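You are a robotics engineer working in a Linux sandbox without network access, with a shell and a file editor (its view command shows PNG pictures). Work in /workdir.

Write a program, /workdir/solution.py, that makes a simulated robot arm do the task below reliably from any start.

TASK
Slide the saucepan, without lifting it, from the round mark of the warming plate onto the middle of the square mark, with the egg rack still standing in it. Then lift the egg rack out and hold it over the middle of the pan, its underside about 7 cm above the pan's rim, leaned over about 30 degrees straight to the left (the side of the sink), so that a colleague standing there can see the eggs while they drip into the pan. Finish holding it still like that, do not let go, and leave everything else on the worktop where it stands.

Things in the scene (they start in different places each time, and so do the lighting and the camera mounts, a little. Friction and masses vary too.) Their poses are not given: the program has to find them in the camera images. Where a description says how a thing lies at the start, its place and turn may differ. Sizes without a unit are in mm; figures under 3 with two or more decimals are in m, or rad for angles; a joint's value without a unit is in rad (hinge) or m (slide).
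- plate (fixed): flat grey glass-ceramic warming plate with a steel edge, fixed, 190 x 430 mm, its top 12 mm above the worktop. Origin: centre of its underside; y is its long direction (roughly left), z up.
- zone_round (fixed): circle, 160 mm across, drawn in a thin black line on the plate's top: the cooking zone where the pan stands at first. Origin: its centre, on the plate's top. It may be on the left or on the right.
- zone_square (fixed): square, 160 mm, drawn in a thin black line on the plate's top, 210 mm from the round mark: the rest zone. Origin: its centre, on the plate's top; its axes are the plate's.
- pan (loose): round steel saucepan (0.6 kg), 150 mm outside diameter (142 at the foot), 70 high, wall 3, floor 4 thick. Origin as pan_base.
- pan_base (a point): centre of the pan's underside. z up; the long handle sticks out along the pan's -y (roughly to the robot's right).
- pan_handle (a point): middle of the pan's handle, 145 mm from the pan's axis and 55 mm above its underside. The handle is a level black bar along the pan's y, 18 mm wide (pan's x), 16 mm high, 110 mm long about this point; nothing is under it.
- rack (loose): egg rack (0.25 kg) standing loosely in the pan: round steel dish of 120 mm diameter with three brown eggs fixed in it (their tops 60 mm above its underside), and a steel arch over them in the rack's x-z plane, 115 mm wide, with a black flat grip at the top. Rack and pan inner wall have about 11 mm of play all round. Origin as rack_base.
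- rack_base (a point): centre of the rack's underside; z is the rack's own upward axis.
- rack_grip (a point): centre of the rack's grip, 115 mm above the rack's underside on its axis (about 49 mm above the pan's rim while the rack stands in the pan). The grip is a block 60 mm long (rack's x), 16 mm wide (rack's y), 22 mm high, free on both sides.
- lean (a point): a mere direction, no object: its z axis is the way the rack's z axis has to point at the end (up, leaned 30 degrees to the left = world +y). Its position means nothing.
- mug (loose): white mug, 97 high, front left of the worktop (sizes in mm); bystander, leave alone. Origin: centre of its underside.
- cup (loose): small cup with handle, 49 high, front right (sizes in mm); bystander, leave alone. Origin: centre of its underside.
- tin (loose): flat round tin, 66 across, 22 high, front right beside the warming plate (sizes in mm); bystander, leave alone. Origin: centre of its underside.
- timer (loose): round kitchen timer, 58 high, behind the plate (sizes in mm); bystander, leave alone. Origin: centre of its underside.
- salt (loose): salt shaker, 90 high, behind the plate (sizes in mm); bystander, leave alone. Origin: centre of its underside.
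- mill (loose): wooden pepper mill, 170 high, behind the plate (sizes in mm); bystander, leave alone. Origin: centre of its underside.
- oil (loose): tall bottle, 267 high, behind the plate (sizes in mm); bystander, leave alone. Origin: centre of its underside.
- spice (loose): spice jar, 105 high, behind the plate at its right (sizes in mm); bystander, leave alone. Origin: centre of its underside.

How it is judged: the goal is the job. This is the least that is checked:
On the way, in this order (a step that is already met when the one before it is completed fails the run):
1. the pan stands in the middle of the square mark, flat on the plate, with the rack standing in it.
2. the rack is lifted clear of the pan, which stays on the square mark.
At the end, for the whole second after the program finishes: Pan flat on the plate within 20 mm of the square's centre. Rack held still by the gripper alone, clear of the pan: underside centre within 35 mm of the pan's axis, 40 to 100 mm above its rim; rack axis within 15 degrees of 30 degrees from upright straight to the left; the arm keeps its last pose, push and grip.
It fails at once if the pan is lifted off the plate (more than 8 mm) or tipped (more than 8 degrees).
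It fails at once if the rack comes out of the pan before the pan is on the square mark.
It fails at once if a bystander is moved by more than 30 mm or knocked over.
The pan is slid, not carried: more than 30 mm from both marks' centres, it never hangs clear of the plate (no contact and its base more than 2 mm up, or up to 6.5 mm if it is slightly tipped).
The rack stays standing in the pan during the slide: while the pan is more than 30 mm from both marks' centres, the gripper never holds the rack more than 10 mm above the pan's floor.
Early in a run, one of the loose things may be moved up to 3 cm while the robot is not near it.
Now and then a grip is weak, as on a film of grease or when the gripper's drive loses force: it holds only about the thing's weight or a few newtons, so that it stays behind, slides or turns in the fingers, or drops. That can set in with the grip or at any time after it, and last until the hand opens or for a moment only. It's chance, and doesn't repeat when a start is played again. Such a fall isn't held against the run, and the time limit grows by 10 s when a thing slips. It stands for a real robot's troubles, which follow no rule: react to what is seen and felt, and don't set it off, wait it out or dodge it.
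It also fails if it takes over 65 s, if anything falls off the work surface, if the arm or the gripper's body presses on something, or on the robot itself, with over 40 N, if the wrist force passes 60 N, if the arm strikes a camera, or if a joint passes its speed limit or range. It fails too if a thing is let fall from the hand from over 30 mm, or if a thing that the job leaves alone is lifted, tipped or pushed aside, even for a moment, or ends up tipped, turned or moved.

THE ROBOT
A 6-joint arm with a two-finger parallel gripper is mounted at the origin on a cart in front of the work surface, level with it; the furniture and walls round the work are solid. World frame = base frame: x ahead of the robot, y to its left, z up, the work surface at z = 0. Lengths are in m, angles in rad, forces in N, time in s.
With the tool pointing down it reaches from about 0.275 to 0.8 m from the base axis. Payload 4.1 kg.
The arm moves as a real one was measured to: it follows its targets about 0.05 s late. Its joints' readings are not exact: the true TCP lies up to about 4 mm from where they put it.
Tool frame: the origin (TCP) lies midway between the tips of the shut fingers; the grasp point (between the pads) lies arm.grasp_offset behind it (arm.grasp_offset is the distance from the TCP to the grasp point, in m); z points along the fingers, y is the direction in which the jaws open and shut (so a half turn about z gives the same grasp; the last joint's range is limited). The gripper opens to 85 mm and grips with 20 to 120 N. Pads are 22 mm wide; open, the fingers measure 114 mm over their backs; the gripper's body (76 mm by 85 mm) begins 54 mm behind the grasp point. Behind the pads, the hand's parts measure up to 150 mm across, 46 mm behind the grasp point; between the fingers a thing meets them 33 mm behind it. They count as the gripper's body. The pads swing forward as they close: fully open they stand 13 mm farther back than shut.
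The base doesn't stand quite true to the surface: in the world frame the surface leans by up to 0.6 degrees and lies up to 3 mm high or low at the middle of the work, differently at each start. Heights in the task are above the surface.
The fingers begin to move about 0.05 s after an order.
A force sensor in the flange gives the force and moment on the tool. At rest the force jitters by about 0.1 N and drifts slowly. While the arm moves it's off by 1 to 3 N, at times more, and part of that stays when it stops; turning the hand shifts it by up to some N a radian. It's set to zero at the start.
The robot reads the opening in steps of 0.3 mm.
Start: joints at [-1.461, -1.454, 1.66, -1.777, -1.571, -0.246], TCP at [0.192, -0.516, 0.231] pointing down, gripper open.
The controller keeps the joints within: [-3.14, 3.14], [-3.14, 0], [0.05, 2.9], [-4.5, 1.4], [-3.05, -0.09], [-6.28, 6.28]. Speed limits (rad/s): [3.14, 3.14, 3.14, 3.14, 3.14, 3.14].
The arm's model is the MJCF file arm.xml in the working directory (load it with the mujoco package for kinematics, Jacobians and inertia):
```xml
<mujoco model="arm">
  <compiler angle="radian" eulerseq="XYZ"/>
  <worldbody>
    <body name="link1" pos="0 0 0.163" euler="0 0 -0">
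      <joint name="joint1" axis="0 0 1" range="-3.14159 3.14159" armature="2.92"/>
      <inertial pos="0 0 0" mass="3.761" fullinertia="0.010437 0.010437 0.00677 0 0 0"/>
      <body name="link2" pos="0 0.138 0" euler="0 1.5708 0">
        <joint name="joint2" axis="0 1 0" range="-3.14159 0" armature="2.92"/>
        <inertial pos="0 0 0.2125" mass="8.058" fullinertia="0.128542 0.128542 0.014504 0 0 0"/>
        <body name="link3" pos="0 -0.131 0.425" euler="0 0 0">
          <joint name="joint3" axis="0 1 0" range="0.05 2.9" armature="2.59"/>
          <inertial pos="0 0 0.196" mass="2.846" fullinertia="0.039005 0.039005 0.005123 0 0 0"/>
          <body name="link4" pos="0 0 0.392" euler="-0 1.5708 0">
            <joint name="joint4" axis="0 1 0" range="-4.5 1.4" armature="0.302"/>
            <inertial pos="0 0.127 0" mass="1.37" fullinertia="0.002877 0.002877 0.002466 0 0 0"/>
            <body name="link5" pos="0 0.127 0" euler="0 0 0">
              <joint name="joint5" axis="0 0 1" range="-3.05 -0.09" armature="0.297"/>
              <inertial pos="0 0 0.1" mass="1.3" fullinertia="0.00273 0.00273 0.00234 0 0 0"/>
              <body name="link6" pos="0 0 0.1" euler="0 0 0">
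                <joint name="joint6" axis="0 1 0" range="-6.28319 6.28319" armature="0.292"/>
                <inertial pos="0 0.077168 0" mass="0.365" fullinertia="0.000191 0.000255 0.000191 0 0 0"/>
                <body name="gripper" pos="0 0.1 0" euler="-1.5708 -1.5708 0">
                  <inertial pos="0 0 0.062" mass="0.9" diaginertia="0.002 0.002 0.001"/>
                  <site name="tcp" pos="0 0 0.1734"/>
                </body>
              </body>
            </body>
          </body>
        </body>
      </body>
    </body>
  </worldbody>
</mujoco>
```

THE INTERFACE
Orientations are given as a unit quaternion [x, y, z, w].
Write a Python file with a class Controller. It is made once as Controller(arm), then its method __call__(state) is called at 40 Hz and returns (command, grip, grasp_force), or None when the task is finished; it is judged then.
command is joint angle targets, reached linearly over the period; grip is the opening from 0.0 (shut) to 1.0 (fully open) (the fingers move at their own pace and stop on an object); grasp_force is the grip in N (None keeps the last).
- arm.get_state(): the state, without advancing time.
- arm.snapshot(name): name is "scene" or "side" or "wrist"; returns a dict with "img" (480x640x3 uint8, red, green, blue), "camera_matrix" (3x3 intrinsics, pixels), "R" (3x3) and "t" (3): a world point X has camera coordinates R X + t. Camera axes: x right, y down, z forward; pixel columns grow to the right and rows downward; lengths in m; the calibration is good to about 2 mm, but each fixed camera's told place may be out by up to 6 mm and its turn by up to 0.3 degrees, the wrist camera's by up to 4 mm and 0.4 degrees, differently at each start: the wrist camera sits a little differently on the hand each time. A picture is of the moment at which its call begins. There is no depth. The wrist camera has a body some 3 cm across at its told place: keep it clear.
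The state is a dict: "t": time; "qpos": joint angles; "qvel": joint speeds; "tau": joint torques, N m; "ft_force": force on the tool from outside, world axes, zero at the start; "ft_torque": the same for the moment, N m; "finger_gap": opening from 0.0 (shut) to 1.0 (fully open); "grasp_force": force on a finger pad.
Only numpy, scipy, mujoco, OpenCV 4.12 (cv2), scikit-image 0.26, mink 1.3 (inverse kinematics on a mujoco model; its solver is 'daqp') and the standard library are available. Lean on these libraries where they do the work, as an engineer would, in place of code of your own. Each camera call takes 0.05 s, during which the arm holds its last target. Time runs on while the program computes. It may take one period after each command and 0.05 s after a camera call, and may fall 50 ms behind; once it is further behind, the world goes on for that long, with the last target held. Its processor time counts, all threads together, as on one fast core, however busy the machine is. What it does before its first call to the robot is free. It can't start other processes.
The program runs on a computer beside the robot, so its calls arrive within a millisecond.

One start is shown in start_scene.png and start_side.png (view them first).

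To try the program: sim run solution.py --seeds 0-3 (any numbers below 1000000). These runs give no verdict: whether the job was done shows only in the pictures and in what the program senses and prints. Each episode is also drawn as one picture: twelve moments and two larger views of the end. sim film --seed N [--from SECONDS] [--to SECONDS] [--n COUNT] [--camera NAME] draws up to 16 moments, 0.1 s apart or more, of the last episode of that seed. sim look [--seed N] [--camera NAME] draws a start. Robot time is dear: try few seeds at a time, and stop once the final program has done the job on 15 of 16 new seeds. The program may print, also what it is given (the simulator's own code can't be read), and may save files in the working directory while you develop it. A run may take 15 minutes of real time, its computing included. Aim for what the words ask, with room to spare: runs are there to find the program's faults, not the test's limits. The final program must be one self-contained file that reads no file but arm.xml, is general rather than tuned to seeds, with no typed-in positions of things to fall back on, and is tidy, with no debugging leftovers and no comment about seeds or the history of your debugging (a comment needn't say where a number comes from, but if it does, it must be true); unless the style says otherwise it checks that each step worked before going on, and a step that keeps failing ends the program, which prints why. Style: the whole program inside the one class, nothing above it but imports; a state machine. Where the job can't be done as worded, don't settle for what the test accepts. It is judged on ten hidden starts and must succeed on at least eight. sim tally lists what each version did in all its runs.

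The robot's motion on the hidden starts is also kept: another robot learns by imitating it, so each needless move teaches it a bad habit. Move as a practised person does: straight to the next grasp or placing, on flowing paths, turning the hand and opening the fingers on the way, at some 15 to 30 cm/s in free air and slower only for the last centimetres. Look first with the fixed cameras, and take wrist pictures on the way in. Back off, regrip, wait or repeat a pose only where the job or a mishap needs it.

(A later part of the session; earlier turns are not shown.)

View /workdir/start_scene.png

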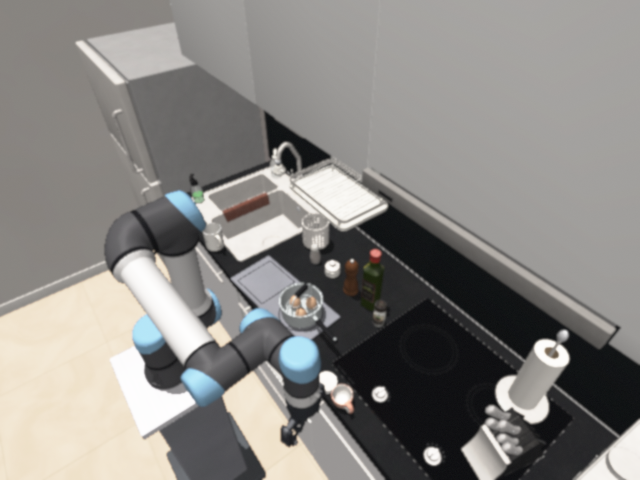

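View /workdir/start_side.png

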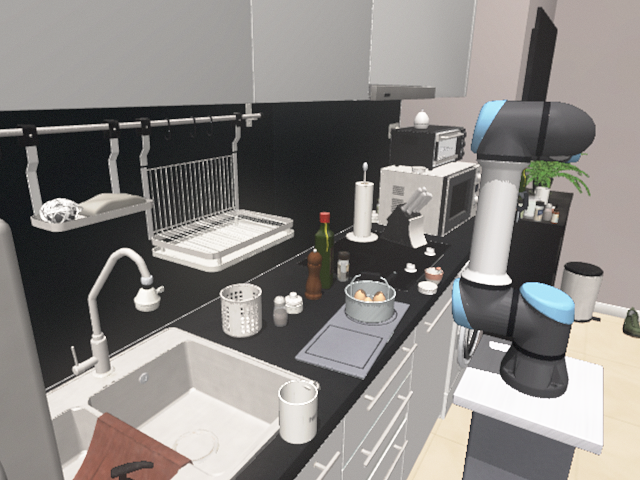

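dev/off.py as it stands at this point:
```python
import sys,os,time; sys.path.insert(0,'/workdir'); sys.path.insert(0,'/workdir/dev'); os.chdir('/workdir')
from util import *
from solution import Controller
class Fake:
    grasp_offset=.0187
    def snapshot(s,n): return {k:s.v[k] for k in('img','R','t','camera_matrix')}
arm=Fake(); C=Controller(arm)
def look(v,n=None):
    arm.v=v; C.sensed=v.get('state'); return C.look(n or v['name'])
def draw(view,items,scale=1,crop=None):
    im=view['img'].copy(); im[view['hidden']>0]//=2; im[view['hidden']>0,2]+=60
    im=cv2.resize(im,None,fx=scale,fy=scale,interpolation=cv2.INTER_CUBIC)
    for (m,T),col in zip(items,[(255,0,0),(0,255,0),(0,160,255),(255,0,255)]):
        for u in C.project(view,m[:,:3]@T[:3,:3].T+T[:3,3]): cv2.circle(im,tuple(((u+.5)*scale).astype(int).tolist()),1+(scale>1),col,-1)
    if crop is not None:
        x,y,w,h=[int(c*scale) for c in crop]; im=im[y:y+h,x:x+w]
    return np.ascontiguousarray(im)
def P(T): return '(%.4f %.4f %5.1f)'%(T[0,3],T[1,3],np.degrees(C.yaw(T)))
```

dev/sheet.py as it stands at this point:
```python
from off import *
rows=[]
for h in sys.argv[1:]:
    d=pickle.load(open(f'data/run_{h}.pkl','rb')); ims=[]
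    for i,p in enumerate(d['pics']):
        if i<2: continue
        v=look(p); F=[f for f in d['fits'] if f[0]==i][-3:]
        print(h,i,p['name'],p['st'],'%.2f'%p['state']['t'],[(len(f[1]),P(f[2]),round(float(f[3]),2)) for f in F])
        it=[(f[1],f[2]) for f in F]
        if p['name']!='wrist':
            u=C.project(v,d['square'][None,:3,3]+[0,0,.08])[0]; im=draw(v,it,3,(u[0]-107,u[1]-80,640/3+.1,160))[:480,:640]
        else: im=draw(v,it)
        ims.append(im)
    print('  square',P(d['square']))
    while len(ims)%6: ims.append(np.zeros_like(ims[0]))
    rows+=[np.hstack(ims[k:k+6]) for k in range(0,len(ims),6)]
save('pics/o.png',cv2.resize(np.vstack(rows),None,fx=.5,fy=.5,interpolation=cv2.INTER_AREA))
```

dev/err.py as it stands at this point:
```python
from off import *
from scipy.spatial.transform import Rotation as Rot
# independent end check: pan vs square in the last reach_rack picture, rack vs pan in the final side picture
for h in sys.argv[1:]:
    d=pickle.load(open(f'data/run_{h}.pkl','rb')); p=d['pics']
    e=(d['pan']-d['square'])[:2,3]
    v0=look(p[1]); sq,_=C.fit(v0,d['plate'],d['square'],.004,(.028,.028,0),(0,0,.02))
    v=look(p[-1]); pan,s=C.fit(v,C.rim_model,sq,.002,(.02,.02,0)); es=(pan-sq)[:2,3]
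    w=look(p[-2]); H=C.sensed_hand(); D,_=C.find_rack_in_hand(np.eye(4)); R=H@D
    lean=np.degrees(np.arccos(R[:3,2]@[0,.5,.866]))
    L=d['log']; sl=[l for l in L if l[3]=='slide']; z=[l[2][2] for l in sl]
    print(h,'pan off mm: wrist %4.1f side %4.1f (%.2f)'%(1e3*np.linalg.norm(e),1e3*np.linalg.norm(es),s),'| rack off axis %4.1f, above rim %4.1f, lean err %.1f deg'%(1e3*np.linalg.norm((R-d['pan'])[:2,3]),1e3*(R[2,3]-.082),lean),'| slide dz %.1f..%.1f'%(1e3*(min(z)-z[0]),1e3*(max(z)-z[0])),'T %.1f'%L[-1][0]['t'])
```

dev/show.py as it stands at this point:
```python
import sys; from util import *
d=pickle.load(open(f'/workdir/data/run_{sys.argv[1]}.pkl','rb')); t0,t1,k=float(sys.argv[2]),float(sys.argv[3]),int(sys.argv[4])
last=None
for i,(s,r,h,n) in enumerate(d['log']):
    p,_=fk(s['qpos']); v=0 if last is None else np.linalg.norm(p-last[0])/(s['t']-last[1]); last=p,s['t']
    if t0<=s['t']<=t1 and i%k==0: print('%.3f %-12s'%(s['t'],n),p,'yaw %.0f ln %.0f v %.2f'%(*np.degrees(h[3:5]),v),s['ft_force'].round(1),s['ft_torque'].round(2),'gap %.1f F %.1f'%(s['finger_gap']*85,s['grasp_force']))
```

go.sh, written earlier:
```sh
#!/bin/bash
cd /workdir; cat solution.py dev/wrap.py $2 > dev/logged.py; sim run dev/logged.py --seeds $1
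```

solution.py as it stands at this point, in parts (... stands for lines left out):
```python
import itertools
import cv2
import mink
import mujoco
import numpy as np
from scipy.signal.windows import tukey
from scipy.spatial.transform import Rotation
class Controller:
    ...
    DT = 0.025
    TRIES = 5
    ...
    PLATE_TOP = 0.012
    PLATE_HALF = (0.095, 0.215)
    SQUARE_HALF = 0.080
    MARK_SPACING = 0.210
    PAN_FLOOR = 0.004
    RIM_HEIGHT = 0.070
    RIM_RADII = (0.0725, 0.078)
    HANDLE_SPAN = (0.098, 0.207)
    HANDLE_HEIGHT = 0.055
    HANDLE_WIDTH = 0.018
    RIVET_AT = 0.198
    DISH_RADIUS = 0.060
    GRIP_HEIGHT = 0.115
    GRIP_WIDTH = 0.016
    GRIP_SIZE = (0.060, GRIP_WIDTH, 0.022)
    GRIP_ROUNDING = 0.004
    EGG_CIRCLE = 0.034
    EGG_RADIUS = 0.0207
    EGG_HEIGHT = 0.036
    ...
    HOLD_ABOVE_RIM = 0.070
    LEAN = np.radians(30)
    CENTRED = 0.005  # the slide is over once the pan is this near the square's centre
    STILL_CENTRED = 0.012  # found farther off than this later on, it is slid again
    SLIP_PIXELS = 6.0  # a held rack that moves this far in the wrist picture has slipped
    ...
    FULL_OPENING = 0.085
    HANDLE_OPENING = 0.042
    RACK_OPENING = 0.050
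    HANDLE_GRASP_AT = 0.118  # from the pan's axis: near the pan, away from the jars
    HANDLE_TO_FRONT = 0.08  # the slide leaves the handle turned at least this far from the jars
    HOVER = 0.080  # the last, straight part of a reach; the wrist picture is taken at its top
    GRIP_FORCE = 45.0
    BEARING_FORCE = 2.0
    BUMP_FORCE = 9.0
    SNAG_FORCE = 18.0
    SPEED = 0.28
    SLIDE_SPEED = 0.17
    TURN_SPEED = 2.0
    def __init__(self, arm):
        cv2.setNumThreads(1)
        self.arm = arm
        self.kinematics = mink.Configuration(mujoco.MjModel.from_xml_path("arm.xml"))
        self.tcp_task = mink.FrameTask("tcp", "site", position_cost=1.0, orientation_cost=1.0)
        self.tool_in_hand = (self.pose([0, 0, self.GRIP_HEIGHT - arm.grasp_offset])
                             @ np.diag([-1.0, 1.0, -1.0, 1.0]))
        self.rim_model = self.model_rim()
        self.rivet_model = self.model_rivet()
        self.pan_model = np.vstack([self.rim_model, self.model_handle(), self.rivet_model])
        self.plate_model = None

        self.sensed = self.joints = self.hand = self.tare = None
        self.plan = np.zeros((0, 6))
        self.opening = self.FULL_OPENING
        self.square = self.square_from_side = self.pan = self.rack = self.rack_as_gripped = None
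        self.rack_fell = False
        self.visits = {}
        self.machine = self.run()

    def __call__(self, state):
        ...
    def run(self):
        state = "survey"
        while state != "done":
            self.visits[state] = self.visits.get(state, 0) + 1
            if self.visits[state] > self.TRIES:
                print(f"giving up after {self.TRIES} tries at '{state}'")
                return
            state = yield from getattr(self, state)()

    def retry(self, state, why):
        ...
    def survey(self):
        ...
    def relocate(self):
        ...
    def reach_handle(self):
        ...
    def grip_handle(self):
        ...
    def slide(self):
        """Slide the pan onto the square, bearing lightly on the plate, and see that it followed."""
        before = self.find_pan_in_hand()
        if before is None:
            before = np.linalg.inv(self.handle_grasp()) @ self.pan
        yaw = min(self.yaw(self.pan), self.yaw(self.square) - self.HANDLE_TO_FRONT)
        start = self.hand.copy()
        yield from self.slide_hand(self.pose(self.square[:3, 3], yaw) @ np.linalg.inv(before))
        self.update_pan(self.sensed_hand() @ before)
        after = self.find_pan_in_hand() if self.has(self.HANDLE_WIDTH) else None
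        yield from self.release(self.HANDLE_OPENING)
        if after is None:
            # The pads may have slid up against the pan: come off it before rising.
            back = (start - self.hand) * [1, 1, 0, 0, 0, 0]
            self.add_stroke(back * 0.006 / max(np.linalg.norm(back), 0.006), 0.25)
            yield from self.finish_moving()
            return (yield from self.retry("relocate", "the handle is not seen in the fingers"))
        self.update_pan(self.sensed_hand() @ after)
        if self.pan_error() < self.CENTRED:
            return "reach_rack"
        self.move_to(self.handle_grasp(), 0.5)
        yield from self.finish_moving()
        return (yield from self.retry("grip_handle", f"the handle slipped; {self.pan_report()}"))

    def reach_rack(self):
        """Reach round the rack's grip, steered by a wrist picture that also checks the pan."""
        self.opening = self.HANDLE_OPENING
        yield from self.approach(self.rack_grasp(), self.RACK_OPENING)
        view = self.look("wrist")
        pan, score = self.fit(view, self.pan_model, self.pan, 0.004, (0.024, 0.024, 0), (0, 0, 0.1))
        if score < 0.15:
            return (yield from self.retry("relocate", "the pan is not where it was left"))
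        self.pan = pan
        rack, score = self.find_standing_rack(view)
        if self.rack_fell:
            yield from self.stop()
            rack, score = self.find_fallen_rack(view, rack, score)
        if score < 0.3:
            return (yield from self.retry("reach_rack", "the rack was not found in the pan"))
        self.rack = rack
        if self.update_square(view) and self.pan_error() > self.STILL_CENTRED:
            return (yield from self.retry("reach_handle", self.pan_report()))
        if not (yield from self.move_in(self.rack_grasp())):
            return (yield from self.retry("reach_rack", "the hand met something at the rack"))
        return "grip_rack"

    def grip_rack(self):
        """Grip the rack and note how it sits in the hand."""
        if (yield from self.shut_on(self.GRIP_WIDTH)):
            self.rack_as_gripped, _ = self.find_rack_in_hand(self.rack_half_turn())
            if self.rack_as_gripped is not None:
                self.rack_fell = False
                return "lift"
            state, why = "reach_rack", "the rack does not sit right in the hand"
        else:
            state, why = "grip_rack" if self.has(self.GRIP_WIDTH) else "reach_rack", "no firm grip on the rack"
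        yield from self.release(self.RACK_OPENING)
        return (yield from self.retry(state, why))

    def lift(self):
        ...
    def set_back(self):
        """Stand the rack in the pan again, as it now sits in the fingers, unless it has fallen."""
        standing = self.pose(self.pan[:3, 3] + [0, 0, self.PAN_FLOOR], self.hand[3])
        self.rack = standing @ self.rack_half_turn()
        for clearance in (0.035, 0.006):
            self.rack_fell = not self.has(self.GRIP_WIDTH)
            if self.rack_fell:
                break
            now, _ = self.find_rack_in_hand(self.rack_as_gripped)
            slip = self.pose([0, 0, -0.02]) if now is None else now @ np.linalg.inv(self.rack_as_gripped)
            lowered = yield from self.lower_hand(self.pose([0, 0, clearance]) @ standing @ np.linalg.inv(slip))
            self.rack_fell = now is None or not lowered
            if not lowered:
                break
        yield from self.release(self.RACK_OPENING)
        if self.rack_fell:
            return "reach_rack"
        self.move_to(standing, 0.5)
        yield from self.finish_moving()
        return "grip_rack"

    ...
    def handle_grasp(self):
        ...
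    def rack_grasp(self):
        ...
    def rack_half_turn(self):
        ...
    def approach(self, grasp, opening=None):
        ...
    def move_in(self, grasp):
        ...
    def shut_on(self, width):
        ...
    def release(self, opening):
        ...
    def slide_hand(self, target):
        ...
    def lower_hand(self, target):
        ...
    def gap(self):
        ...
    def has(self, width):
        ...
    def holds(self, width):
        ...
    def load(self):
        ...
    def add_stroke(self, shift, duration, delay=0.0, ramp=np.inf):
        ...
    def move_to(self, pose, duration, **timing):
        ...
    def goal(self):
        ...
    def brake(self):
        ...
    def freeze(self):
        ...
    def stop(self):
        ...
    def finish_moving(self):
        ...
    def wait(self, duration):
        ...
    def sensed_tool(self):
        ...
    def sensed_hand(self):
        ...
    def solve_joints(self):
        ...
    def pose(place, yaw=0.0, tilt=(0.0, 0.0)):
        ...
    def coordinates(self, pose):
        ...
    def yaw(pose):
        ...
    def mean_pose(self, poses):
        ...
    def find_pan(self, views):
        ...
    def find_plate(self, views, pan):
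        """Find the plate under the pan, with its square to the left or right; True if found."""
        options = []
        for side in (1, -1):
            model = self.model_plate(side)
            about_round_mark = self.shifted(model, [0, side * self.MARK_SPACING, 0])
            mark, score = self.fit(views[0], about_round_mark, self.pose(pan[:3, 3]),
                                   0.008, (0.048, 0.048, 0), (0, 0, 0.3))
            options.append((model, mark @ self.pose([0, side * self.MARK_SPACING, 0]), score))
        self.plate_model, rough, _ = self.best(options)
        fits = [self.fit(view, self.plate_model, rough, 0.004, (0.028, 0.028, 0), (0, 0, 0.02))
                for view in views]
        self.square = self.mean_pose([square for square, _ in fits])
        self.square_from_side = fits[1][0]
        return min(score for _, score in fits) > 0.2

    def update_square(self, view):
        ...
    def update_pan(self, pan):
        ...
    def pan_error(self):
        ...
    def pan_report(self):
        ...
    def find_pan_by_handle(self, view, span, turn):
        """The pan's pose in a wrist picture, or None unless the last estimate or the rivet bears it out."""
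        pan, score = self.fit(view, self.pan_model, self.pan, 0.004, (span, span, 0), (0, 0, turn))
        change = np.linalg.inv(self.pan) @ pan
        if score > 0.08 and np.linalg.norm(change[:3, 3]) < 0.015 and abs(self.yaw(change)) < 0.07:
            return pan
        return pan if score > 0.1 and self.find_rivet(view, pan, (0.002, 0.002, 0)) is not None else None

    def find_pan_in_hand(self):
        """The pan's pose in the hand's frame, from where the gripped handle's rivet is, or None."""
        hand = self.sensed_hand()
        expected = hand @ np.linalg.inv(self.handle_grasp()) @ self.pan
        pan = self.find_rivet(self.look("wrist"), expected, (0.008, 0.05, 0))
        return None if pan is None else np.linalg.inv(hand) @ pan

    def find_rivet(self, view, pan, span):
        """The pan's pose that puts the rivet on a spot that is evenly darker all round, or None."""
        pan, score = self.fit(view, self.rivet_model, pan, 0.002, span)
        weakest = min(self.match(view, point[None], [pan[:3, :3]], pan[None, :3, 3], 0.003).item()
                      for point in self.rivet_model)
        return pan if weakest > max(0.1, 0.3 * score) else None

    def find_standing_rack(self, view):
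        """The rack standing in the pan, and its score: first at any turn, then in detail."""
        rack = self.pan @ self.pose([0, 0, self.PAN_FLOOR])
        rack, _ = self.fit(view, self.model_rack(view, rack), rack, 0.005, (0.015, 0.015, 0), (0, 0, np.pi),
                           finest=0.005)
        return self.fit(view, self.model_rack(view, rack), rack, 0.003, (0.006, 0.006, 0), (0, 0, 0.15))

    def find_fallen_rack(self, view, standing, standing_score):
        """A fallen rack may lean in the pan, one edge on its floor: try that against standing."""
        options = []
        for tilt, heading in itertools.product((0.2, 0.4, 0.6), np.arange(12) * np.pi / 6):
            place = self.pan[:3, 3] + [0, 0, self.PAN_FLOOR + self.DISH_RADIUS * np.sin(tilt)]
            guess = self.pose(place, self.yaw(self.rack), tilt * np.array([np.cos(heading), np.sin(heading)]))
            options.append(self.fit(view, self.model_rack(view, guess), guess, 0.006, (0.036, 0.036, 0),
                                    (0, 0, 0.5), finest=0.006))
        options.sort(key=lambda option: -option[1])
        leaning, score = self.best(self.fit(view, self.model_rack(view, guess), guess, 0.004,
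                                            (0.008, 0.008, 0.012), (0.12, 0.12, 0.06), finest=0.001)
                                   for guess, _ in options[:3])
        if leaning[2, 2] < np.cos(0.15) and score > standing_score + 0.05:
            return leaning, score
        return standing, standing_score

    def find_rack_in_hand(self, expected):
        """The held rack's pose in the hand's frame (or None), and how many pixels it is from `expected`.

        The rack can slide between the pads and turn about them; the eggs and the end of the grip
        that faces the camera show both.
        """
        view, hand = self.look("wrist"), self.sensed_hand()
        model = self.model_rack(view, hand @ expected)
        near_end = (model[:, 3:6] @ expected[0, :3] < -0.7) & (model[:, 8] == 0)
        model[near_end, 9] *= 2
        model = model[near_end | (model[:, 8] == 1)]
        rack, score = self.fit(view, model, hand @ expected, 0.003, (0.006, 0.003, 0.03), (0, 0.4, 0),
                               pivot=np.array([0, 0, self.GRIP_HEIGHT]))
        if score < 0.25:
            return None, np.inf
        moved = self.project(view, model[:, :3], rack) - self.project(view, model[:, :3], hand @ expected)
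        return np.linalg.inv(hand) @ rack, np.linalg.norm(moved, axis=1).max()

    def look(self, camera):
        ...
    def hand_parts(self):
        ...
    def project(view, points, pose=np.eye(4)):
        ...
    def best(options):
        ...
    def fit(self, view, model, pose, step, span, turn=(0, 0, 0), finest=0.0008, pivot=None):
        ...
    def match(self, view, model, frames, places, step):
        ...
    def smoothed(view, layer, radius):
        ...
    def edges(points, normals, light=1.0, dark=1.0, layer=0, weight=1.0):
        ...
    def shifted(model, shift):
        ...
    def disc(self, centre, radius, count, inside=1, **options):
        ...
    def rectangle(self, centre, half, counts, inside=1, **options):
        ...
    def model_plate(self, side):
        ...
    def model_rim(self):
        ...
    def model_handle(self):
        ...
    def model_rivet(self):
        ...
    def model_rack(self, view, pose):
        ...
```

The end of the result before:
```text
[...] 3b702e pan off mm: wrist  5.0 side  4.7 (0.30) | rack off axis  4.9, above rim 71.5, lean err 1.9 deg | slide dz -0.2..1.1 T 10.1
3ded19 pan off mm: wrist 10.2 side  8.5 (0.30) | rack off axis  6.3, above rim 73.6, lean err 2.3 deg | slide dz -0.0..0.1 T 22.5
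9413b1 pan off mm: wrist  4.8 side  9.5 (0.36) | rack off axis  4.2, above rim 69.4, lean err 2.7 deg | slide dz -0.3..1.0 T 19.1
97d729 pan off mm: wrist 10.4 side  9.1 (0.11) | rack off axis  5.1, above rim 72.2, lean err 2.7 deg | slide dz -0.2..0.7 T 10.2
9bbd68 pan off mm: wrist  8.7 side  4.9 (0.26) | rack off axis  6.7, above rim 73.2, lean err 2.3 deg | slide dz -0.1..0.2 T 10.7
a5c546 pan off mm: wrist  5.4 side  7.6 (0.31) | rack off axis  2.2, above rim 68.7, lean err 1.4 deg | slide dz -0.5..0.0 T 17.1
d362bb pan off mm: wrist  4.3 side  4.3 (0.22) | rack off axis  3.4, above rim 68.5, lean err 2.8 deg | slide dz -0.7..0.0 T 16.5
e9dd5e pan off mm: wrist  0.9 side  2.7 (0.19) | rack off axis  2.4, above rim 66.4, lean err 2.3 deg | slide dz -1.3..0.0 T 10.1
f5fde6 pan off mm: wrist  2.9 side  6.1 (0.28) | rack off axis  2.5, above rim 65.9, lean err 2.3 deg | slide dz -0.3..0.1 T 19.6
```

```bash
cd /workdir; export OMP_NUM_THREADS=1; cat > dev/t10.py <<'E'
from off import *
M=np.vstack([C.model_handle(),C.rivet_model]); ims=[]
for f in sorted(glob.glob('data/run_*.pkl')):
    d=pickle.load(open(f,'rb')); out=[]
    for i,m,T,s in d['fits']:
        p=d['pics'][i]
        if len(m)==12 and p['st']=='slide':
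            v=look(p); H=C.sensed_hand(); T2,s2=C.fit(v,M,T,.002,(.006,.002,0),(0,0,.08))
            a=np.linalg.inv(H)@T; b=np.linalg.inv(H)@T2; g=(b@[0,-.118,0,1])
            out.append('[riv %.1f | ctr %.1f pad %.1f yaw %.1f s%.2f]'%(1e3*a[1,3],1e3*b[1,3],1e3*g[1],np.degrees(C.yaw(b))+90,s2)); last=T2
            if f[9:15] in('3ded19',): ims.append(draw(v,[(M,T),(M,T2)],2,(260,40,240,440)))
        if len(m)==117 and p['st']=='reach_rack' and out and out[-1][0]=='[': out.append('then yaw %.1f vs %.1f'%(np.degrees(C.yaw(T)),np.degrees(C.yaw(last))))
    print(f[9:15],*out)
save('pics/o.png',np.hstack(ims))
E
python dev/t10.py
```

View /workdir/pics/o.png

```text
2e901c [riv 1.0 | ctr 2.2 pad 1.3 yaw 0.4 s0.65] [riv 1.0 | ctr 2.5 pad 0.7 yaw 0.9 s0.40] then yaw -3.6 vs -1.8
3b702e [riv -8.0 | ctr 4.5 pad -3.4 yaw 3.8 s0.36] [riv -6.0 | ctr 2.9 pad -2.4 yaw 2.6 s0.64] then yaw 5.4 vs 6.8
3ded19 [riv 6.0 | ctr -4.8 pad 2.2 yaw -3.4 s0.55] [riv 3.0 | ctr 3.5 pad 3.5 yaw 0.0 s0.54] [riv 3.5 | ctr 1.1 pad 2.8 yaw -0.9 s0.58] [riv 3.0 | ctr -28.7 pad -10.3 yaw -9.0 s0.32] then yaw -10.9 vs -18.6
9413b1 [riv -5.0 | ctr -0.6 pad -2.3 yaw 0.9 s0.69] [riv -3.5 | ctr -0.6 pad -2.3 yaw 0.9 s0.70] [riv -3.0 | ctr -1.8 pad -2.7 yaw 0.4 s0.42] then yaw -1.3 vs -1.2
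97d729
9bbd68
a5c546 [riv 0.5 | ctr -5.6 pad -1.2 yaw -2.1 s0.61] [riv 1.5 | ctr 1.1 pad 2.8 yaw -0.9 s0.26] then yaw 0.6 vs 0.6
d362bb [riv -1.5 | ctr 4.4 pad 0.9 yaw 1.7 s0.38] [riv -1.5 | ctr -0.5 pad -0.5 yaw 0.0 s0.61] then yaw -4.0 vs -4.7
e9dd5e [riv -0.5 | ctr 5.4 pad 1.9 yaw 1.7 s0.65] [riv 0.0 | ctr 5.4 pad 1.9 yaw 1.7 s0.46] then yaw -7.2 vs -5.3
f5fde6 [riv 1.5 | ctr 2.5 pad 2.5 yaw 0.0 s0.45] [riv -9.0 | ctr -9.8 pad -10.6 yaw 0.4 s0.27] then yaw 4.5 vs 4.0 [riv 2.5 | ctr 0.0 pad 1.8 yaw -0.9 s0.67] [riv 2.5 | ctr 0.0 pad 1.8 yaw -0.9 s0.68] then yaw 3.8 vs 2.7
```

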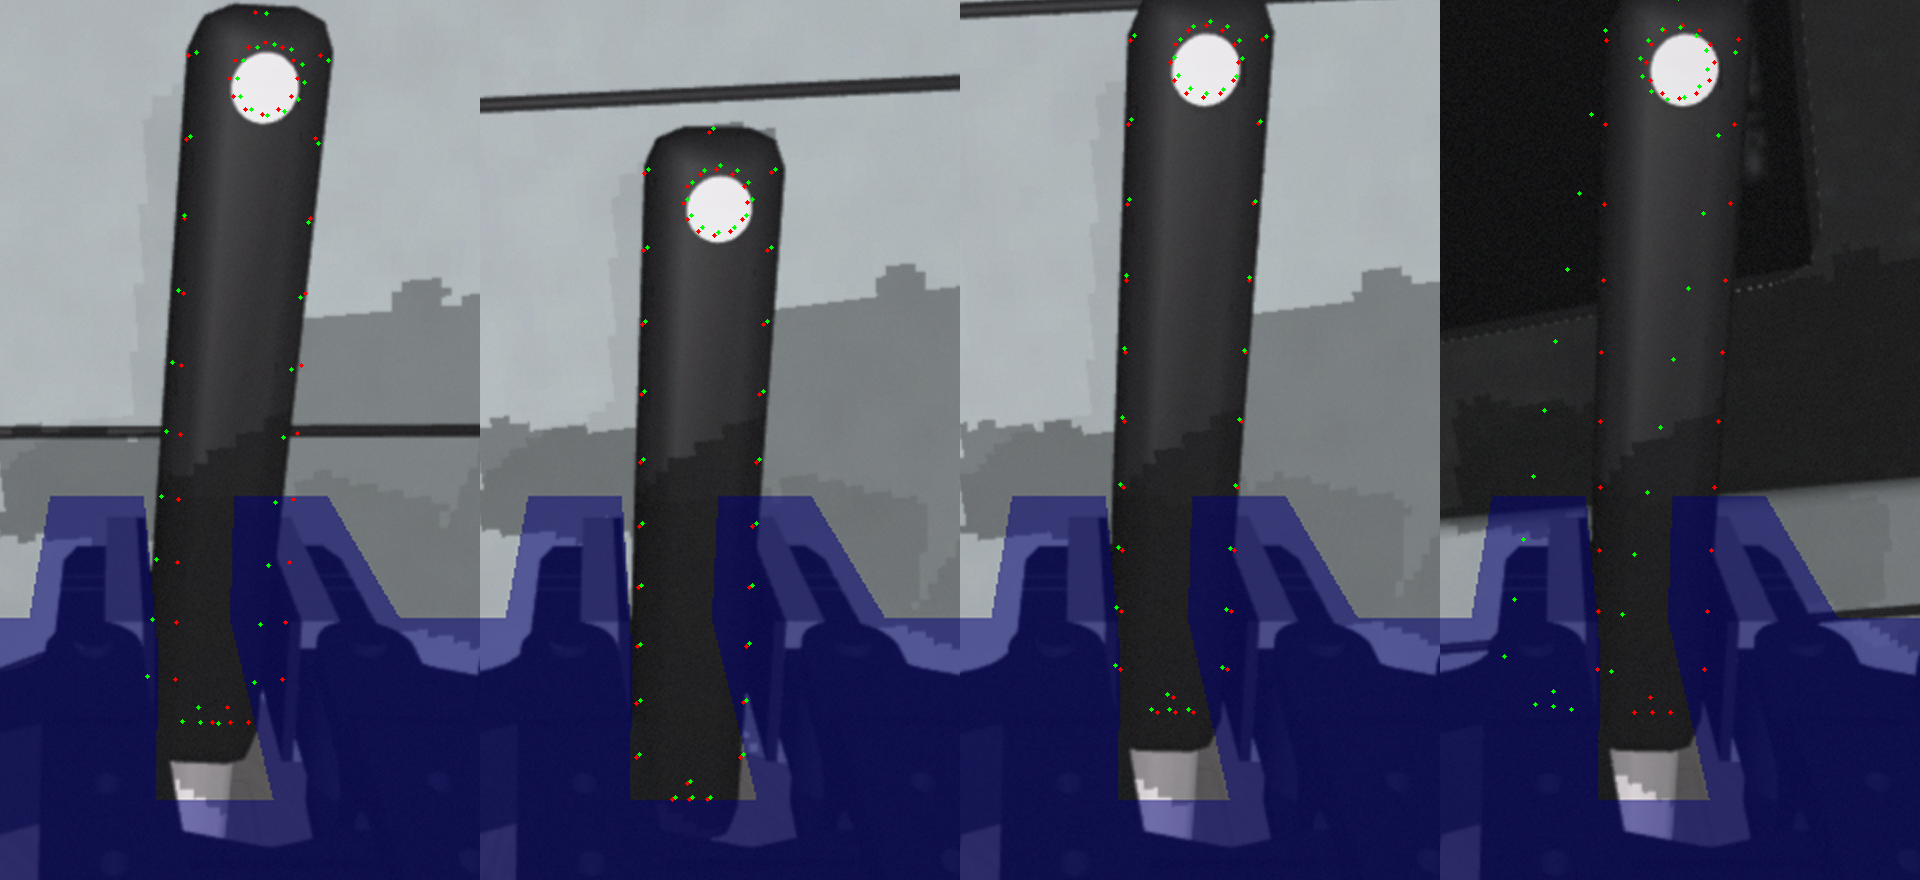

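```bash
cd /workdir; python - <<'E'
s=open('solution.py').read()
def rep(a,b,cnt=1):
    global s
    assert s.count(a)>=1,a
    s=s.replace(a,b)
def between(a,b,new):
    global s
    i=s.index(a); j=s.index(b,i); s=s[:i]+new+s[j:]
between("        before = self.find_pan_in_hand()","    def reach_rack",'''        pan_in_hand = np.linalg.inv(self.handle_grasp()) @ self.pan
        yaw = min(self.yaw(self.pan), self.yaw(self.square) - self.HANDLE_TO_FRONT)
        start = self.hand.copy()
        yield from self.slide_hand(self.pose(self.square[:3, 3], yaw) @ np.linalg.inv(pan_in_hand))
        self.update_pan(self.sensed_hand() @ pan_in_hand)
        slip = self.find_handle_slip() if self.has(self.HANDLE_WIDTH) else None
        yield from self.release(self.HANDLE_OPENING)
        if slip is None:
            # The pads may have slid up against the pan: come off it before rising.
            back = (start - self.hand) * [1, 1, 0, 0, 0, 0]
            self.add_stroke(back * 0.006 / max(np.linalg.norm(back), 0.006), 0.25)
            yield from self.finish_moving()
            return (yield from self.retry("relocate", "the handle is not seen in the fingers"))
        self.update_pan(self.pan @ self.pose([0, slip, 0]))
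        if self.pan_error() < self.CENTRED:
            return "reach_rack"
        self.move_to(self.handle_grasp(), 0.3 + abs(slip) / 0.12)
        yield from self.finish_moving()
        return (yield from self.retry("grip_handle", f"the handle slipped; {self.pan_report()}"))

''')
between("    def find_pan_in_hand","    def find_rivet",'''    def find_handle_slip(self):
        """How far the gripped handle has slid along itself, going by its rivet, or None."""
        pan = self.find_rivet(self.look("wrist"), self.pan, (0.008, 0.05, 0))
        return None if pan is None else (np.linalg.inv(self.pan) @ pan)[1, 3]

''')
rep('''        if self.rack_fell:
            yield from self.stop()
            rack, score = self.find_fallen_rack(view, rack, score)
        if score < 0.3:''','''        if score < 0.5:
            yield from self.stop()
            rack, score = self.best([(rack, score + 0.05), self.find_leaning_rack(view)])
        if score < 0.35:''')
between("    def find_fallen_rack","        options = []\n        for tilt",'''    def find_leaning_rack(self, view):
        """A fallen rack that leans in the pan with one edge on its floor, and its score."""
''')
between("        leaning, score = self.best(","    def find_rack_in_hand",'''        return self.best(self.fit(view, self.model_rack(view, guess), guess, 0.004, (0.008, 0.008, 0.012),
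                                  (0.12, 0.12, 0.06), finest=0.001) for guess, _ in options[:3])

''')
rep("        self.rack_fell = False\n        self.visits","        self.visits")
rep("                self.rack_fell = False\n","")
between("        for clearance in (0.035, 0.006):","        self.move_to(standing, 0.5)",'''        for clearance in (0.035, 0.006):
            now, lowered = None, False
            if self.has(self.GRIP_WIDTH):
                now, _ = self.find_rack_in_hand(self.rack_as_gripped)
                slip = self.pose([0, 0, -0.02]) if now is None else now @ np.linalg.inv(self.rack_as_gripped)
                target = self.pose([0, 0, clearance]) @ standing @ np.linalg.inv(slip)
                lowered = yield from self.lower_hand(target)
            if not lowered:
                break
        yield from self.release(self.RACK_OPENING)
        if now is None or not lowered:
            return "reach_rack"
''')
open('solution.py','w').write(s)
E
grep -n rack_fell solution.py
cat > dev/f4.py <<'E'

Logged=Controller
class Controller(Logged):
    """test harness: props the rack on the rim, then lets the program pick it up again"""
    def lift(self):
        r=yield from Base.lift(self)
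        if self.visits['lift']>1: return r
        a=.58
        self.move_to(self.pose(self.pan[:3,3]+[0,-.027,.004+.06*np.sin(a)+.008],self.hand[3],(-a,0)),1.8)
        self.tare=self.sensed['ft_force']
        while len(self.plan):
            if self.load()>5: self.freeze(); print('touched',self.hand.round(3))
            yield
        yield from self.release(.05); yield from self.wait(.4)
        self.move_to(self.sensed_hand()@self.pose([0,0,.07]),.8); yield from self.finish_moving()
        print('propped at',self.sensed['t'])
        return 'set_back'
E
dev/go.sh 7 dev/f4.py
```

```text
seed 7: ran (17.82 s)
  peaks (forces smoothed over 0.04 s; joint_speed as a share of its limit): {'wrist_N': 5.6, 'joint_speed': 0.72}
  printed:
    propped at 12.55
    2e4b25 {'survey': 1, 'reach_handle': 1, 'grip_handle': 1, 'slide': 1, 'reach_rack': 2, 'grip_rack': 2, 'lift': 2, 'set_back': 1} end state lift
seed 7 drawn, picture: /workdir/pics/film_18_7.png
1 run
```

```bash
cd /workdir; export OMP_NUM_THREADS=1; python dev/sheet.py 2e4b25; python dev/err.py 2e4b25; python dev/show.py 2e4b25 0 10 4 | cut -c1-70
```

View /workdir/pics/o.png

```text
2e4b25 2 wrist reach_handle 2.10 [(117, '(0.4867 -0.0598  -2.0)', 0.2), (104, '(0.5056 0.1515  -3.5)', 0.1)]
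2e4b25 3 wrist slide 4.90 [(12, '(0.5070 0.1492  -8.1)', 0.78)]
2e4b25 4 wrist reach_rack 6.53 [(82, '(0.5096 0.1529  -3.9)', 0.66), (82, '(0.5096 0.1521  -2.0)', 0.63), (104, '(0.5062 0.1500  -3.5)', 0.28)]
2e4b25 5 wrist grip_rack 7.53 [(53, '(0.5059 0.1515  -2.0)', 0.48)]
2e4b25 6 wrist lift 9.32 [(53, '(0.5058 0.1479  -2.6)', 0.5)]
2e4b25 7 wrist reach_rack 13.55 [(82, '(0.5046 0.1505  -3.3)', 0.66), (82, '(0.5061 0.1497  -3.3)', 0.63), (104, '(0.5062 0.1500  -3.5)', 0.27)]
2e4b25 8 wrist grip_rack 14.55 [(53, '(0.5045 0.1483  -3.3)', 0.48)]
2e4b25 9 wrist lift 16.35 [(53, '(0.5059 0.1461  -3.8)', 0.49)]
2e4b25 10 wrist end 16.43 []
2e4b25 11 side end 16.43 []
  square (0.5062 0.1500  -3.5)
2e4b25 pan off mm: wrist  5.8 side 11.2 (0.25) | rack off axis  2.4, above rim 71.8, lean err 1.9 deg | slide dz -0.1..1.5 T 16.4
0.000 reach_handle [ 0.1916 -0.5155  0.2313] yaw 110 ln -0 v 0.00 [0. 
0.200 reach_handle [ 0.1918 -0.5153  0.2313] yaw 110 ln -0 v 0.01 [-0.
0.300 reach_handle [ 0.1942 -0.5123  0.2312] yaw 110 ln -0 v 0.06 [-0.
0.400 reach_handle [ 0.2013 -0.504   0.2312] yaw 109 ln -0 v 0.14 [-0.
0.500 reach_handle [ 0.2137 -0.4894  0.2312] yaw 108 ln -0 v 0.22 [-1.
0.600 reach_handle [ 0.2301 -0.47    0.2312] yaw 106 ln -0 v 0.27 [-1.
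0.700 reach_handle [ 0.248  -0.4489  0.2313] yaw 105 ln -0 v 0.28 [-1.
0.800 reach_handle [ 0.2658 -0.4279  0.2313] yaw 103 ln -0 v 0.28 [-0.
0.900 reach_handle [ 0.2836 -0.4068  0.2312] yaw 102 ln -0 v 0.28 [-0.
1.000 reach_handle [ 0.3015 -0.3858  0.2303] yaw 100 ln -0 v 0.28 [-0.
1.100 reach_handle [ 0.3193 -0.3648  0.2272] yaw 99 ln -0 v 0.28 [ 0.2
1.200 reach_handle [ 0.3371 -0.3438  0.2213] yaw 97 ln -0 v 0.28 [ 0.6
1.300 reach_handle [ 0.3549 -0.3228  0.2123] yaw 96 ln -0 v 0.29 [-0.2
1.400 reach_handle [ 0.3727 -0.3018  0.2006] yaw 94 ln -0 v 0.30 [ 0. 
1.500 reach_handle [ 0.3905 -0.2807  0.1872] yaw 93 ln -0 v 0.31 [0.1 
1.600 reach_handle [ 0.4083 -0.2596  0.1732] yaw 91 ln -0 v 0.31 [-0.7
1.700 reach_handle [ 0.426  -0.2386  0.16  ] yaw 90 ln -0 v 0.30 [ 0.6
1.800 reach_handle [ 0.4437 -0.2177  0.1487] yaw 88 ln -0 v 0.29 [ 0.2
1.900 reach_handle [ 0.4596 -0.1988  0.1402] yaw 87 ln -0 v 0.24 [ 1.3
2.000 reach_handle [ 0.4712 -0.1851  0.1343] yaw 87 ln -0 v 0.16 [ 1.9
2.100 reach_handle [ 0.4776 -0.1777  0.1276] yaw 86 ln -0 v 0.11 [ 0.3
2.250 reach_handle [ 0.4797 -0.1758  0.1175] yaw 87 ln -0 v 0.11 [-0.4
2.350 reach_handle [ 0.4803 -0.176   0.1054] yaw 87 ln -0 v 0.12 [-0.3
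2.450 reach_handle [ 0.4815 -0.1769  0.0933] yaw 88 ln -0 v 0.12 [ 0.7
2.550 reach_handle [ 0.4824 -0.1776  0.0813] yaw 88 ln -0 v 0.12 [-0. 
2.650 reach_handle [ 0.4826 -0.1778  0.0693] yaw 88 ln -0 v 0.12 [ 0.2
2.750 reach_handle [ 0.4825 -0.1777  0.0584] yaw 88 ln -0 v 0.10 [ 0.7
2.850 grip_handle  [ 0.4825 -0.1777  0.0523] yaw 88 ln -0 v 0.04 [ 0.6
2.950 grip_handle  [ 0.4825 -0.1777  0.0511] yaw 88 ln -0 v 0.00 [ 0.3
3.050 slide        [ 0.4827 -0.1778  0.0514] yaw 88 ln -0 v 0.01 [-0.6
3.150 slide        [ 0.4827 -0.1777  0.0514] yaw 88 ln -0 v 0.00 [-0.1
3.250 slide        [ 0.4828 -0.1759  0.0514] yaw 88 ln -0 v 0.03 [-0.3
3.350 slide        [ 0.4829 -0.1702  0.0513] yaw 88 ln -0 v 0.07 [-0.1
3.450 slide        [ 0.4833 -0.16    0.0514] yaw 87 ln -0 v 0.12 [ 0.1
3.550 slide        [ 0.4838 -0.1457  0.0515] yaw 87 ln -0 v 0.15 [-0.3
3.650 slide        [ 0.4843 -0.1292  0.0516] yaw 86 ln -0 v 0.17 [-0.1
3.750 slide        [ 0.4848 -0.1124  0.0517] yaw 86 ln -0 v 0.17 [-0.4
3.850 slide        [ 0.4854 -0.0956  0.0519] yaw 85 ln -0 v 0.17 [-0.4
3.950 slide        [ 0.4859 -0.0788  0.052 ] yaw 85 ln -0 v 0.17 [-0.1
4.050 slide        [ 0.4864 -0.0621  0.0522] yaw 84 ln -0 v 0.17 [ 0.2
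4.150 slide        [ 0.4869 -0.0453  0.0523] yaw 84 ln -0 v 0.17 [-0.9
4.250 slide        [ 0.4874 -0.0285  0.0525] yaw 83 ln -0 v 0.17 [ 0. 
4.350 slide        [ 0.4879 -0.0118  0.0526] yaw 83 ln -0 v 0.17 [-0.1
4.450 slide        [0.4884 0.0045 0.0527] yaw 82 ln -0 v 0.16 [ 0.6 -2
4.550 slide        [0.4888 0.0183 0.0528] yaw 82 ln -0 v 0.12 [ 0.2 -2
4.650 slide        [0.4891 0.028  0.0529] yaw 82 ln -0 v 0.08 [-0.1 -2
4.750 slide        [0.4892 0.033  0.053 ] yaw 82 ln -0 v 0.03 [ 0.  -2
4.850 slide        [0.4892 0.0345 0.053 ] yaw 82 ln -0 v 0.01 [ 0.1 -2
5.000 slide        [0.4892 0.0346 0.053 ] yaw 82 ln -0 v 0.00 [-0.1 -2
5.100 reach_rack   [0.489  0.0347 0.0528] yaw 82 ln -0 v 0.00 [-0.  -0
5.200 reach_rack   [0.4888 0.0347 0.0538] yaw 82 ln -0 v 0.02 [-0.  -1
5.300 reach_rack   [0.4887 0.0348 0.0604] yaw 82 ln -0 v 0.10 [-0.1 -1
5.400 reach_rack   [0.4887 0.0348 0.0757] yaw 82 ln -0 v 0.19 [ 0.4 -1
5.500 reach_rack   [0.4889 0.0352 0.098 ] yaw 80 ln -0 v 0.24 [-0.  -1
5.600 reach_rack   [0.4895 0.0381 0.1224] yaw 76 ln -0 v 0.25 [ 0.3 -1
5.700 reach_rack   [0.4905 0.0452 0.1465] yaw 69 ln -0 v 0.26 [ 0.5 -2
5.800 reach_rack   [0.4923 0.0567 0.1692] yaw 59 ln -0 v 0.25 [-0.8 -2
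5.900 reach_rack   [0.4944 0.0712 0.1855] yaw 47 ln -0 v 0.20 [-0.6 -2
6.000 reach_rack   [0.4966 0.0865 0.193 ] yaw 36 ln -0 v 0.16 [-0.2 -2
6.100 reach_rack   [0.4986 0.1017 0.1942] yaw 25 ln -0 v 0.15 [-0.9 -3
6.200 reach_rack   [0.5007 0.1169 0.194 ] yaw 14 ln -0 v 0.15 [-0.5 -1
6.300 reach_rack   [0.5027 0.1311 0.194 ] yaw 5 ln -0 v 0.13 [-1.9 -2.
6.400 reach_rack   [0.5043 0.142  0.1938] yaw -1 ln -0 v 0.09 [-0.7 -2
6.500 reach_rack   [0.5053 0.1485 0.1912] yaw -3 ln -0 v 0.07 [-1.4 -2
6.650 reach_rack   [0.5057 0.1508 0.1828] yaw -4 ln -0 v 0.08 [-0.6 -2
6.750 reach_rack   [0.5062 0.1512 0.1711] yaw -3 ln -0 v 0.12 [-2.1 -3
6.850 reach_rack   [0.5076 0.1516 0.159 ] yaw -2 ln -0 v 0.12 [-1.3 -3
6.950 reach_rack   [0.509 0.152 0.147] yaw -2 ln -0 v 0.12 [-1.8 -2.4 
7.050 reach_rack   [0.5095 0.1522 0.135 ] yaw -2 ln -0 v 0.12 [-2.  -2
7.150 reach_rack   [0.5094 0.1522 0.1235] yaw -2 ln -0 v 0.11 [-2.  -2
7.250 grip_rack    [0.5093 0.1522 0.1159] yaw -2 ln -0 v 0.05 [-1.4 -2
7.350 grip_rack    [0.5094 0.1522 0.1138] yaw -2 ln -0 v 0.01 [-1.1 -2
7.450 grip_rack    [0.5095 0.1522 0.1139] yaw -2 ln -0 v 0.00 [-1.2 -2
7.600 lift         [0.5095 0.1522 0.114 ] yaw -2 ln -0 v 0.00 [-1.3 -2
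7.700 lift         [0.5094 0.1522 0.1143] yaw -2 ln -0 v 0.01 [-1.2 -2
7.800 lift         [0.5093 0.1522 0.1165] yaw -2 ln -0 v 0.03 [-1.  -2
7.900 lift         [0.5092 0.1521 0.1227] yaw -2 ln -0 v 0.08 [-1.5 -2
8.000 lift         [0.5092 0.1518 0.1336] yaw -2 ln -0 v 0.13 [-1.7 -2
8.100 lift         [0.5091 0.1512 0.1492] yaw -2 ln -0 v 0.17 [-1.7 -2
8.200 lift         [0.509  0.1503 0.1681] yaw -2 ln -0 v 0.20 [-1.3 -2
8.300 lift         [0.5089 0.1498 0.1886] yaw -2 ln -1 v 0.21 [-1.4 -3
8.400 lift         [0.5089 0.1511 0.2083] yaw -2 ln -3 v 0.19 [-1.7 -3
8.500 lift         [0.5089 0.1549 0.225 ] yaw -2 ln -7 v 0.16 [-1.6 -3
8.600 lift         [0.5089 0.1613 0.2369] yaw -2 ln -11 v 0.12 [-1.3 -
8.700 lift         [0.5089 0.1693 0.2433] yaw -2 ln -16 v 0.09 [-1.  -
8.800 lift         [0.5088 0.1776 0.2445] yaw -2 ln -21 v 0.08 [-1.6 -
8.900 lift         [0.5088 0.1851 0.2425] yaw -2 ln -25 v 0.07 [-1.4 -
9.000 lift         [0.5087 0.1908 0.2397] yaw -2 ln -28 v 0.06 [-1.1 -
9.100 lift         [0.5087 0.1944 0.2378] yaw -2 ln -30 v 0.03 [-1.  -
9.200 lift         [0.5087 0.196  0.2369] yaw -2 ln -30 v 0.01 [-1.2 -
9.300 lift         [0.5088 0.1963 0.2367] yaw -2 ln -30 v 0.00 [-1.6 -
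9.450 lift         [0.5088 0.1961 0.2369] yaw -2 ln -30 v 0.00 [-1.7 -
9.550 lift         [0.5088 0.1961 0.2367] yaw -2 ln -30 v 0.00 [-1.5 -
9.650 lift         [0.5088 0.1958 0.2358] yaw -2 ln -30 v 0.01 [-1.7 -
9.750 lift         [0.5088 0.1954 0.2336] yaw -2 ln -30 v 0.03 [-1.4 -
9.850 lift         [0.5088 0.1945 0.2298] yaw -2 ln -30 v 0.05 [-1.  -
9.950 lift         [0.5088 0.1932 0.2242] yaw -2 ln -31 v 0.06 [-1.2 -
```

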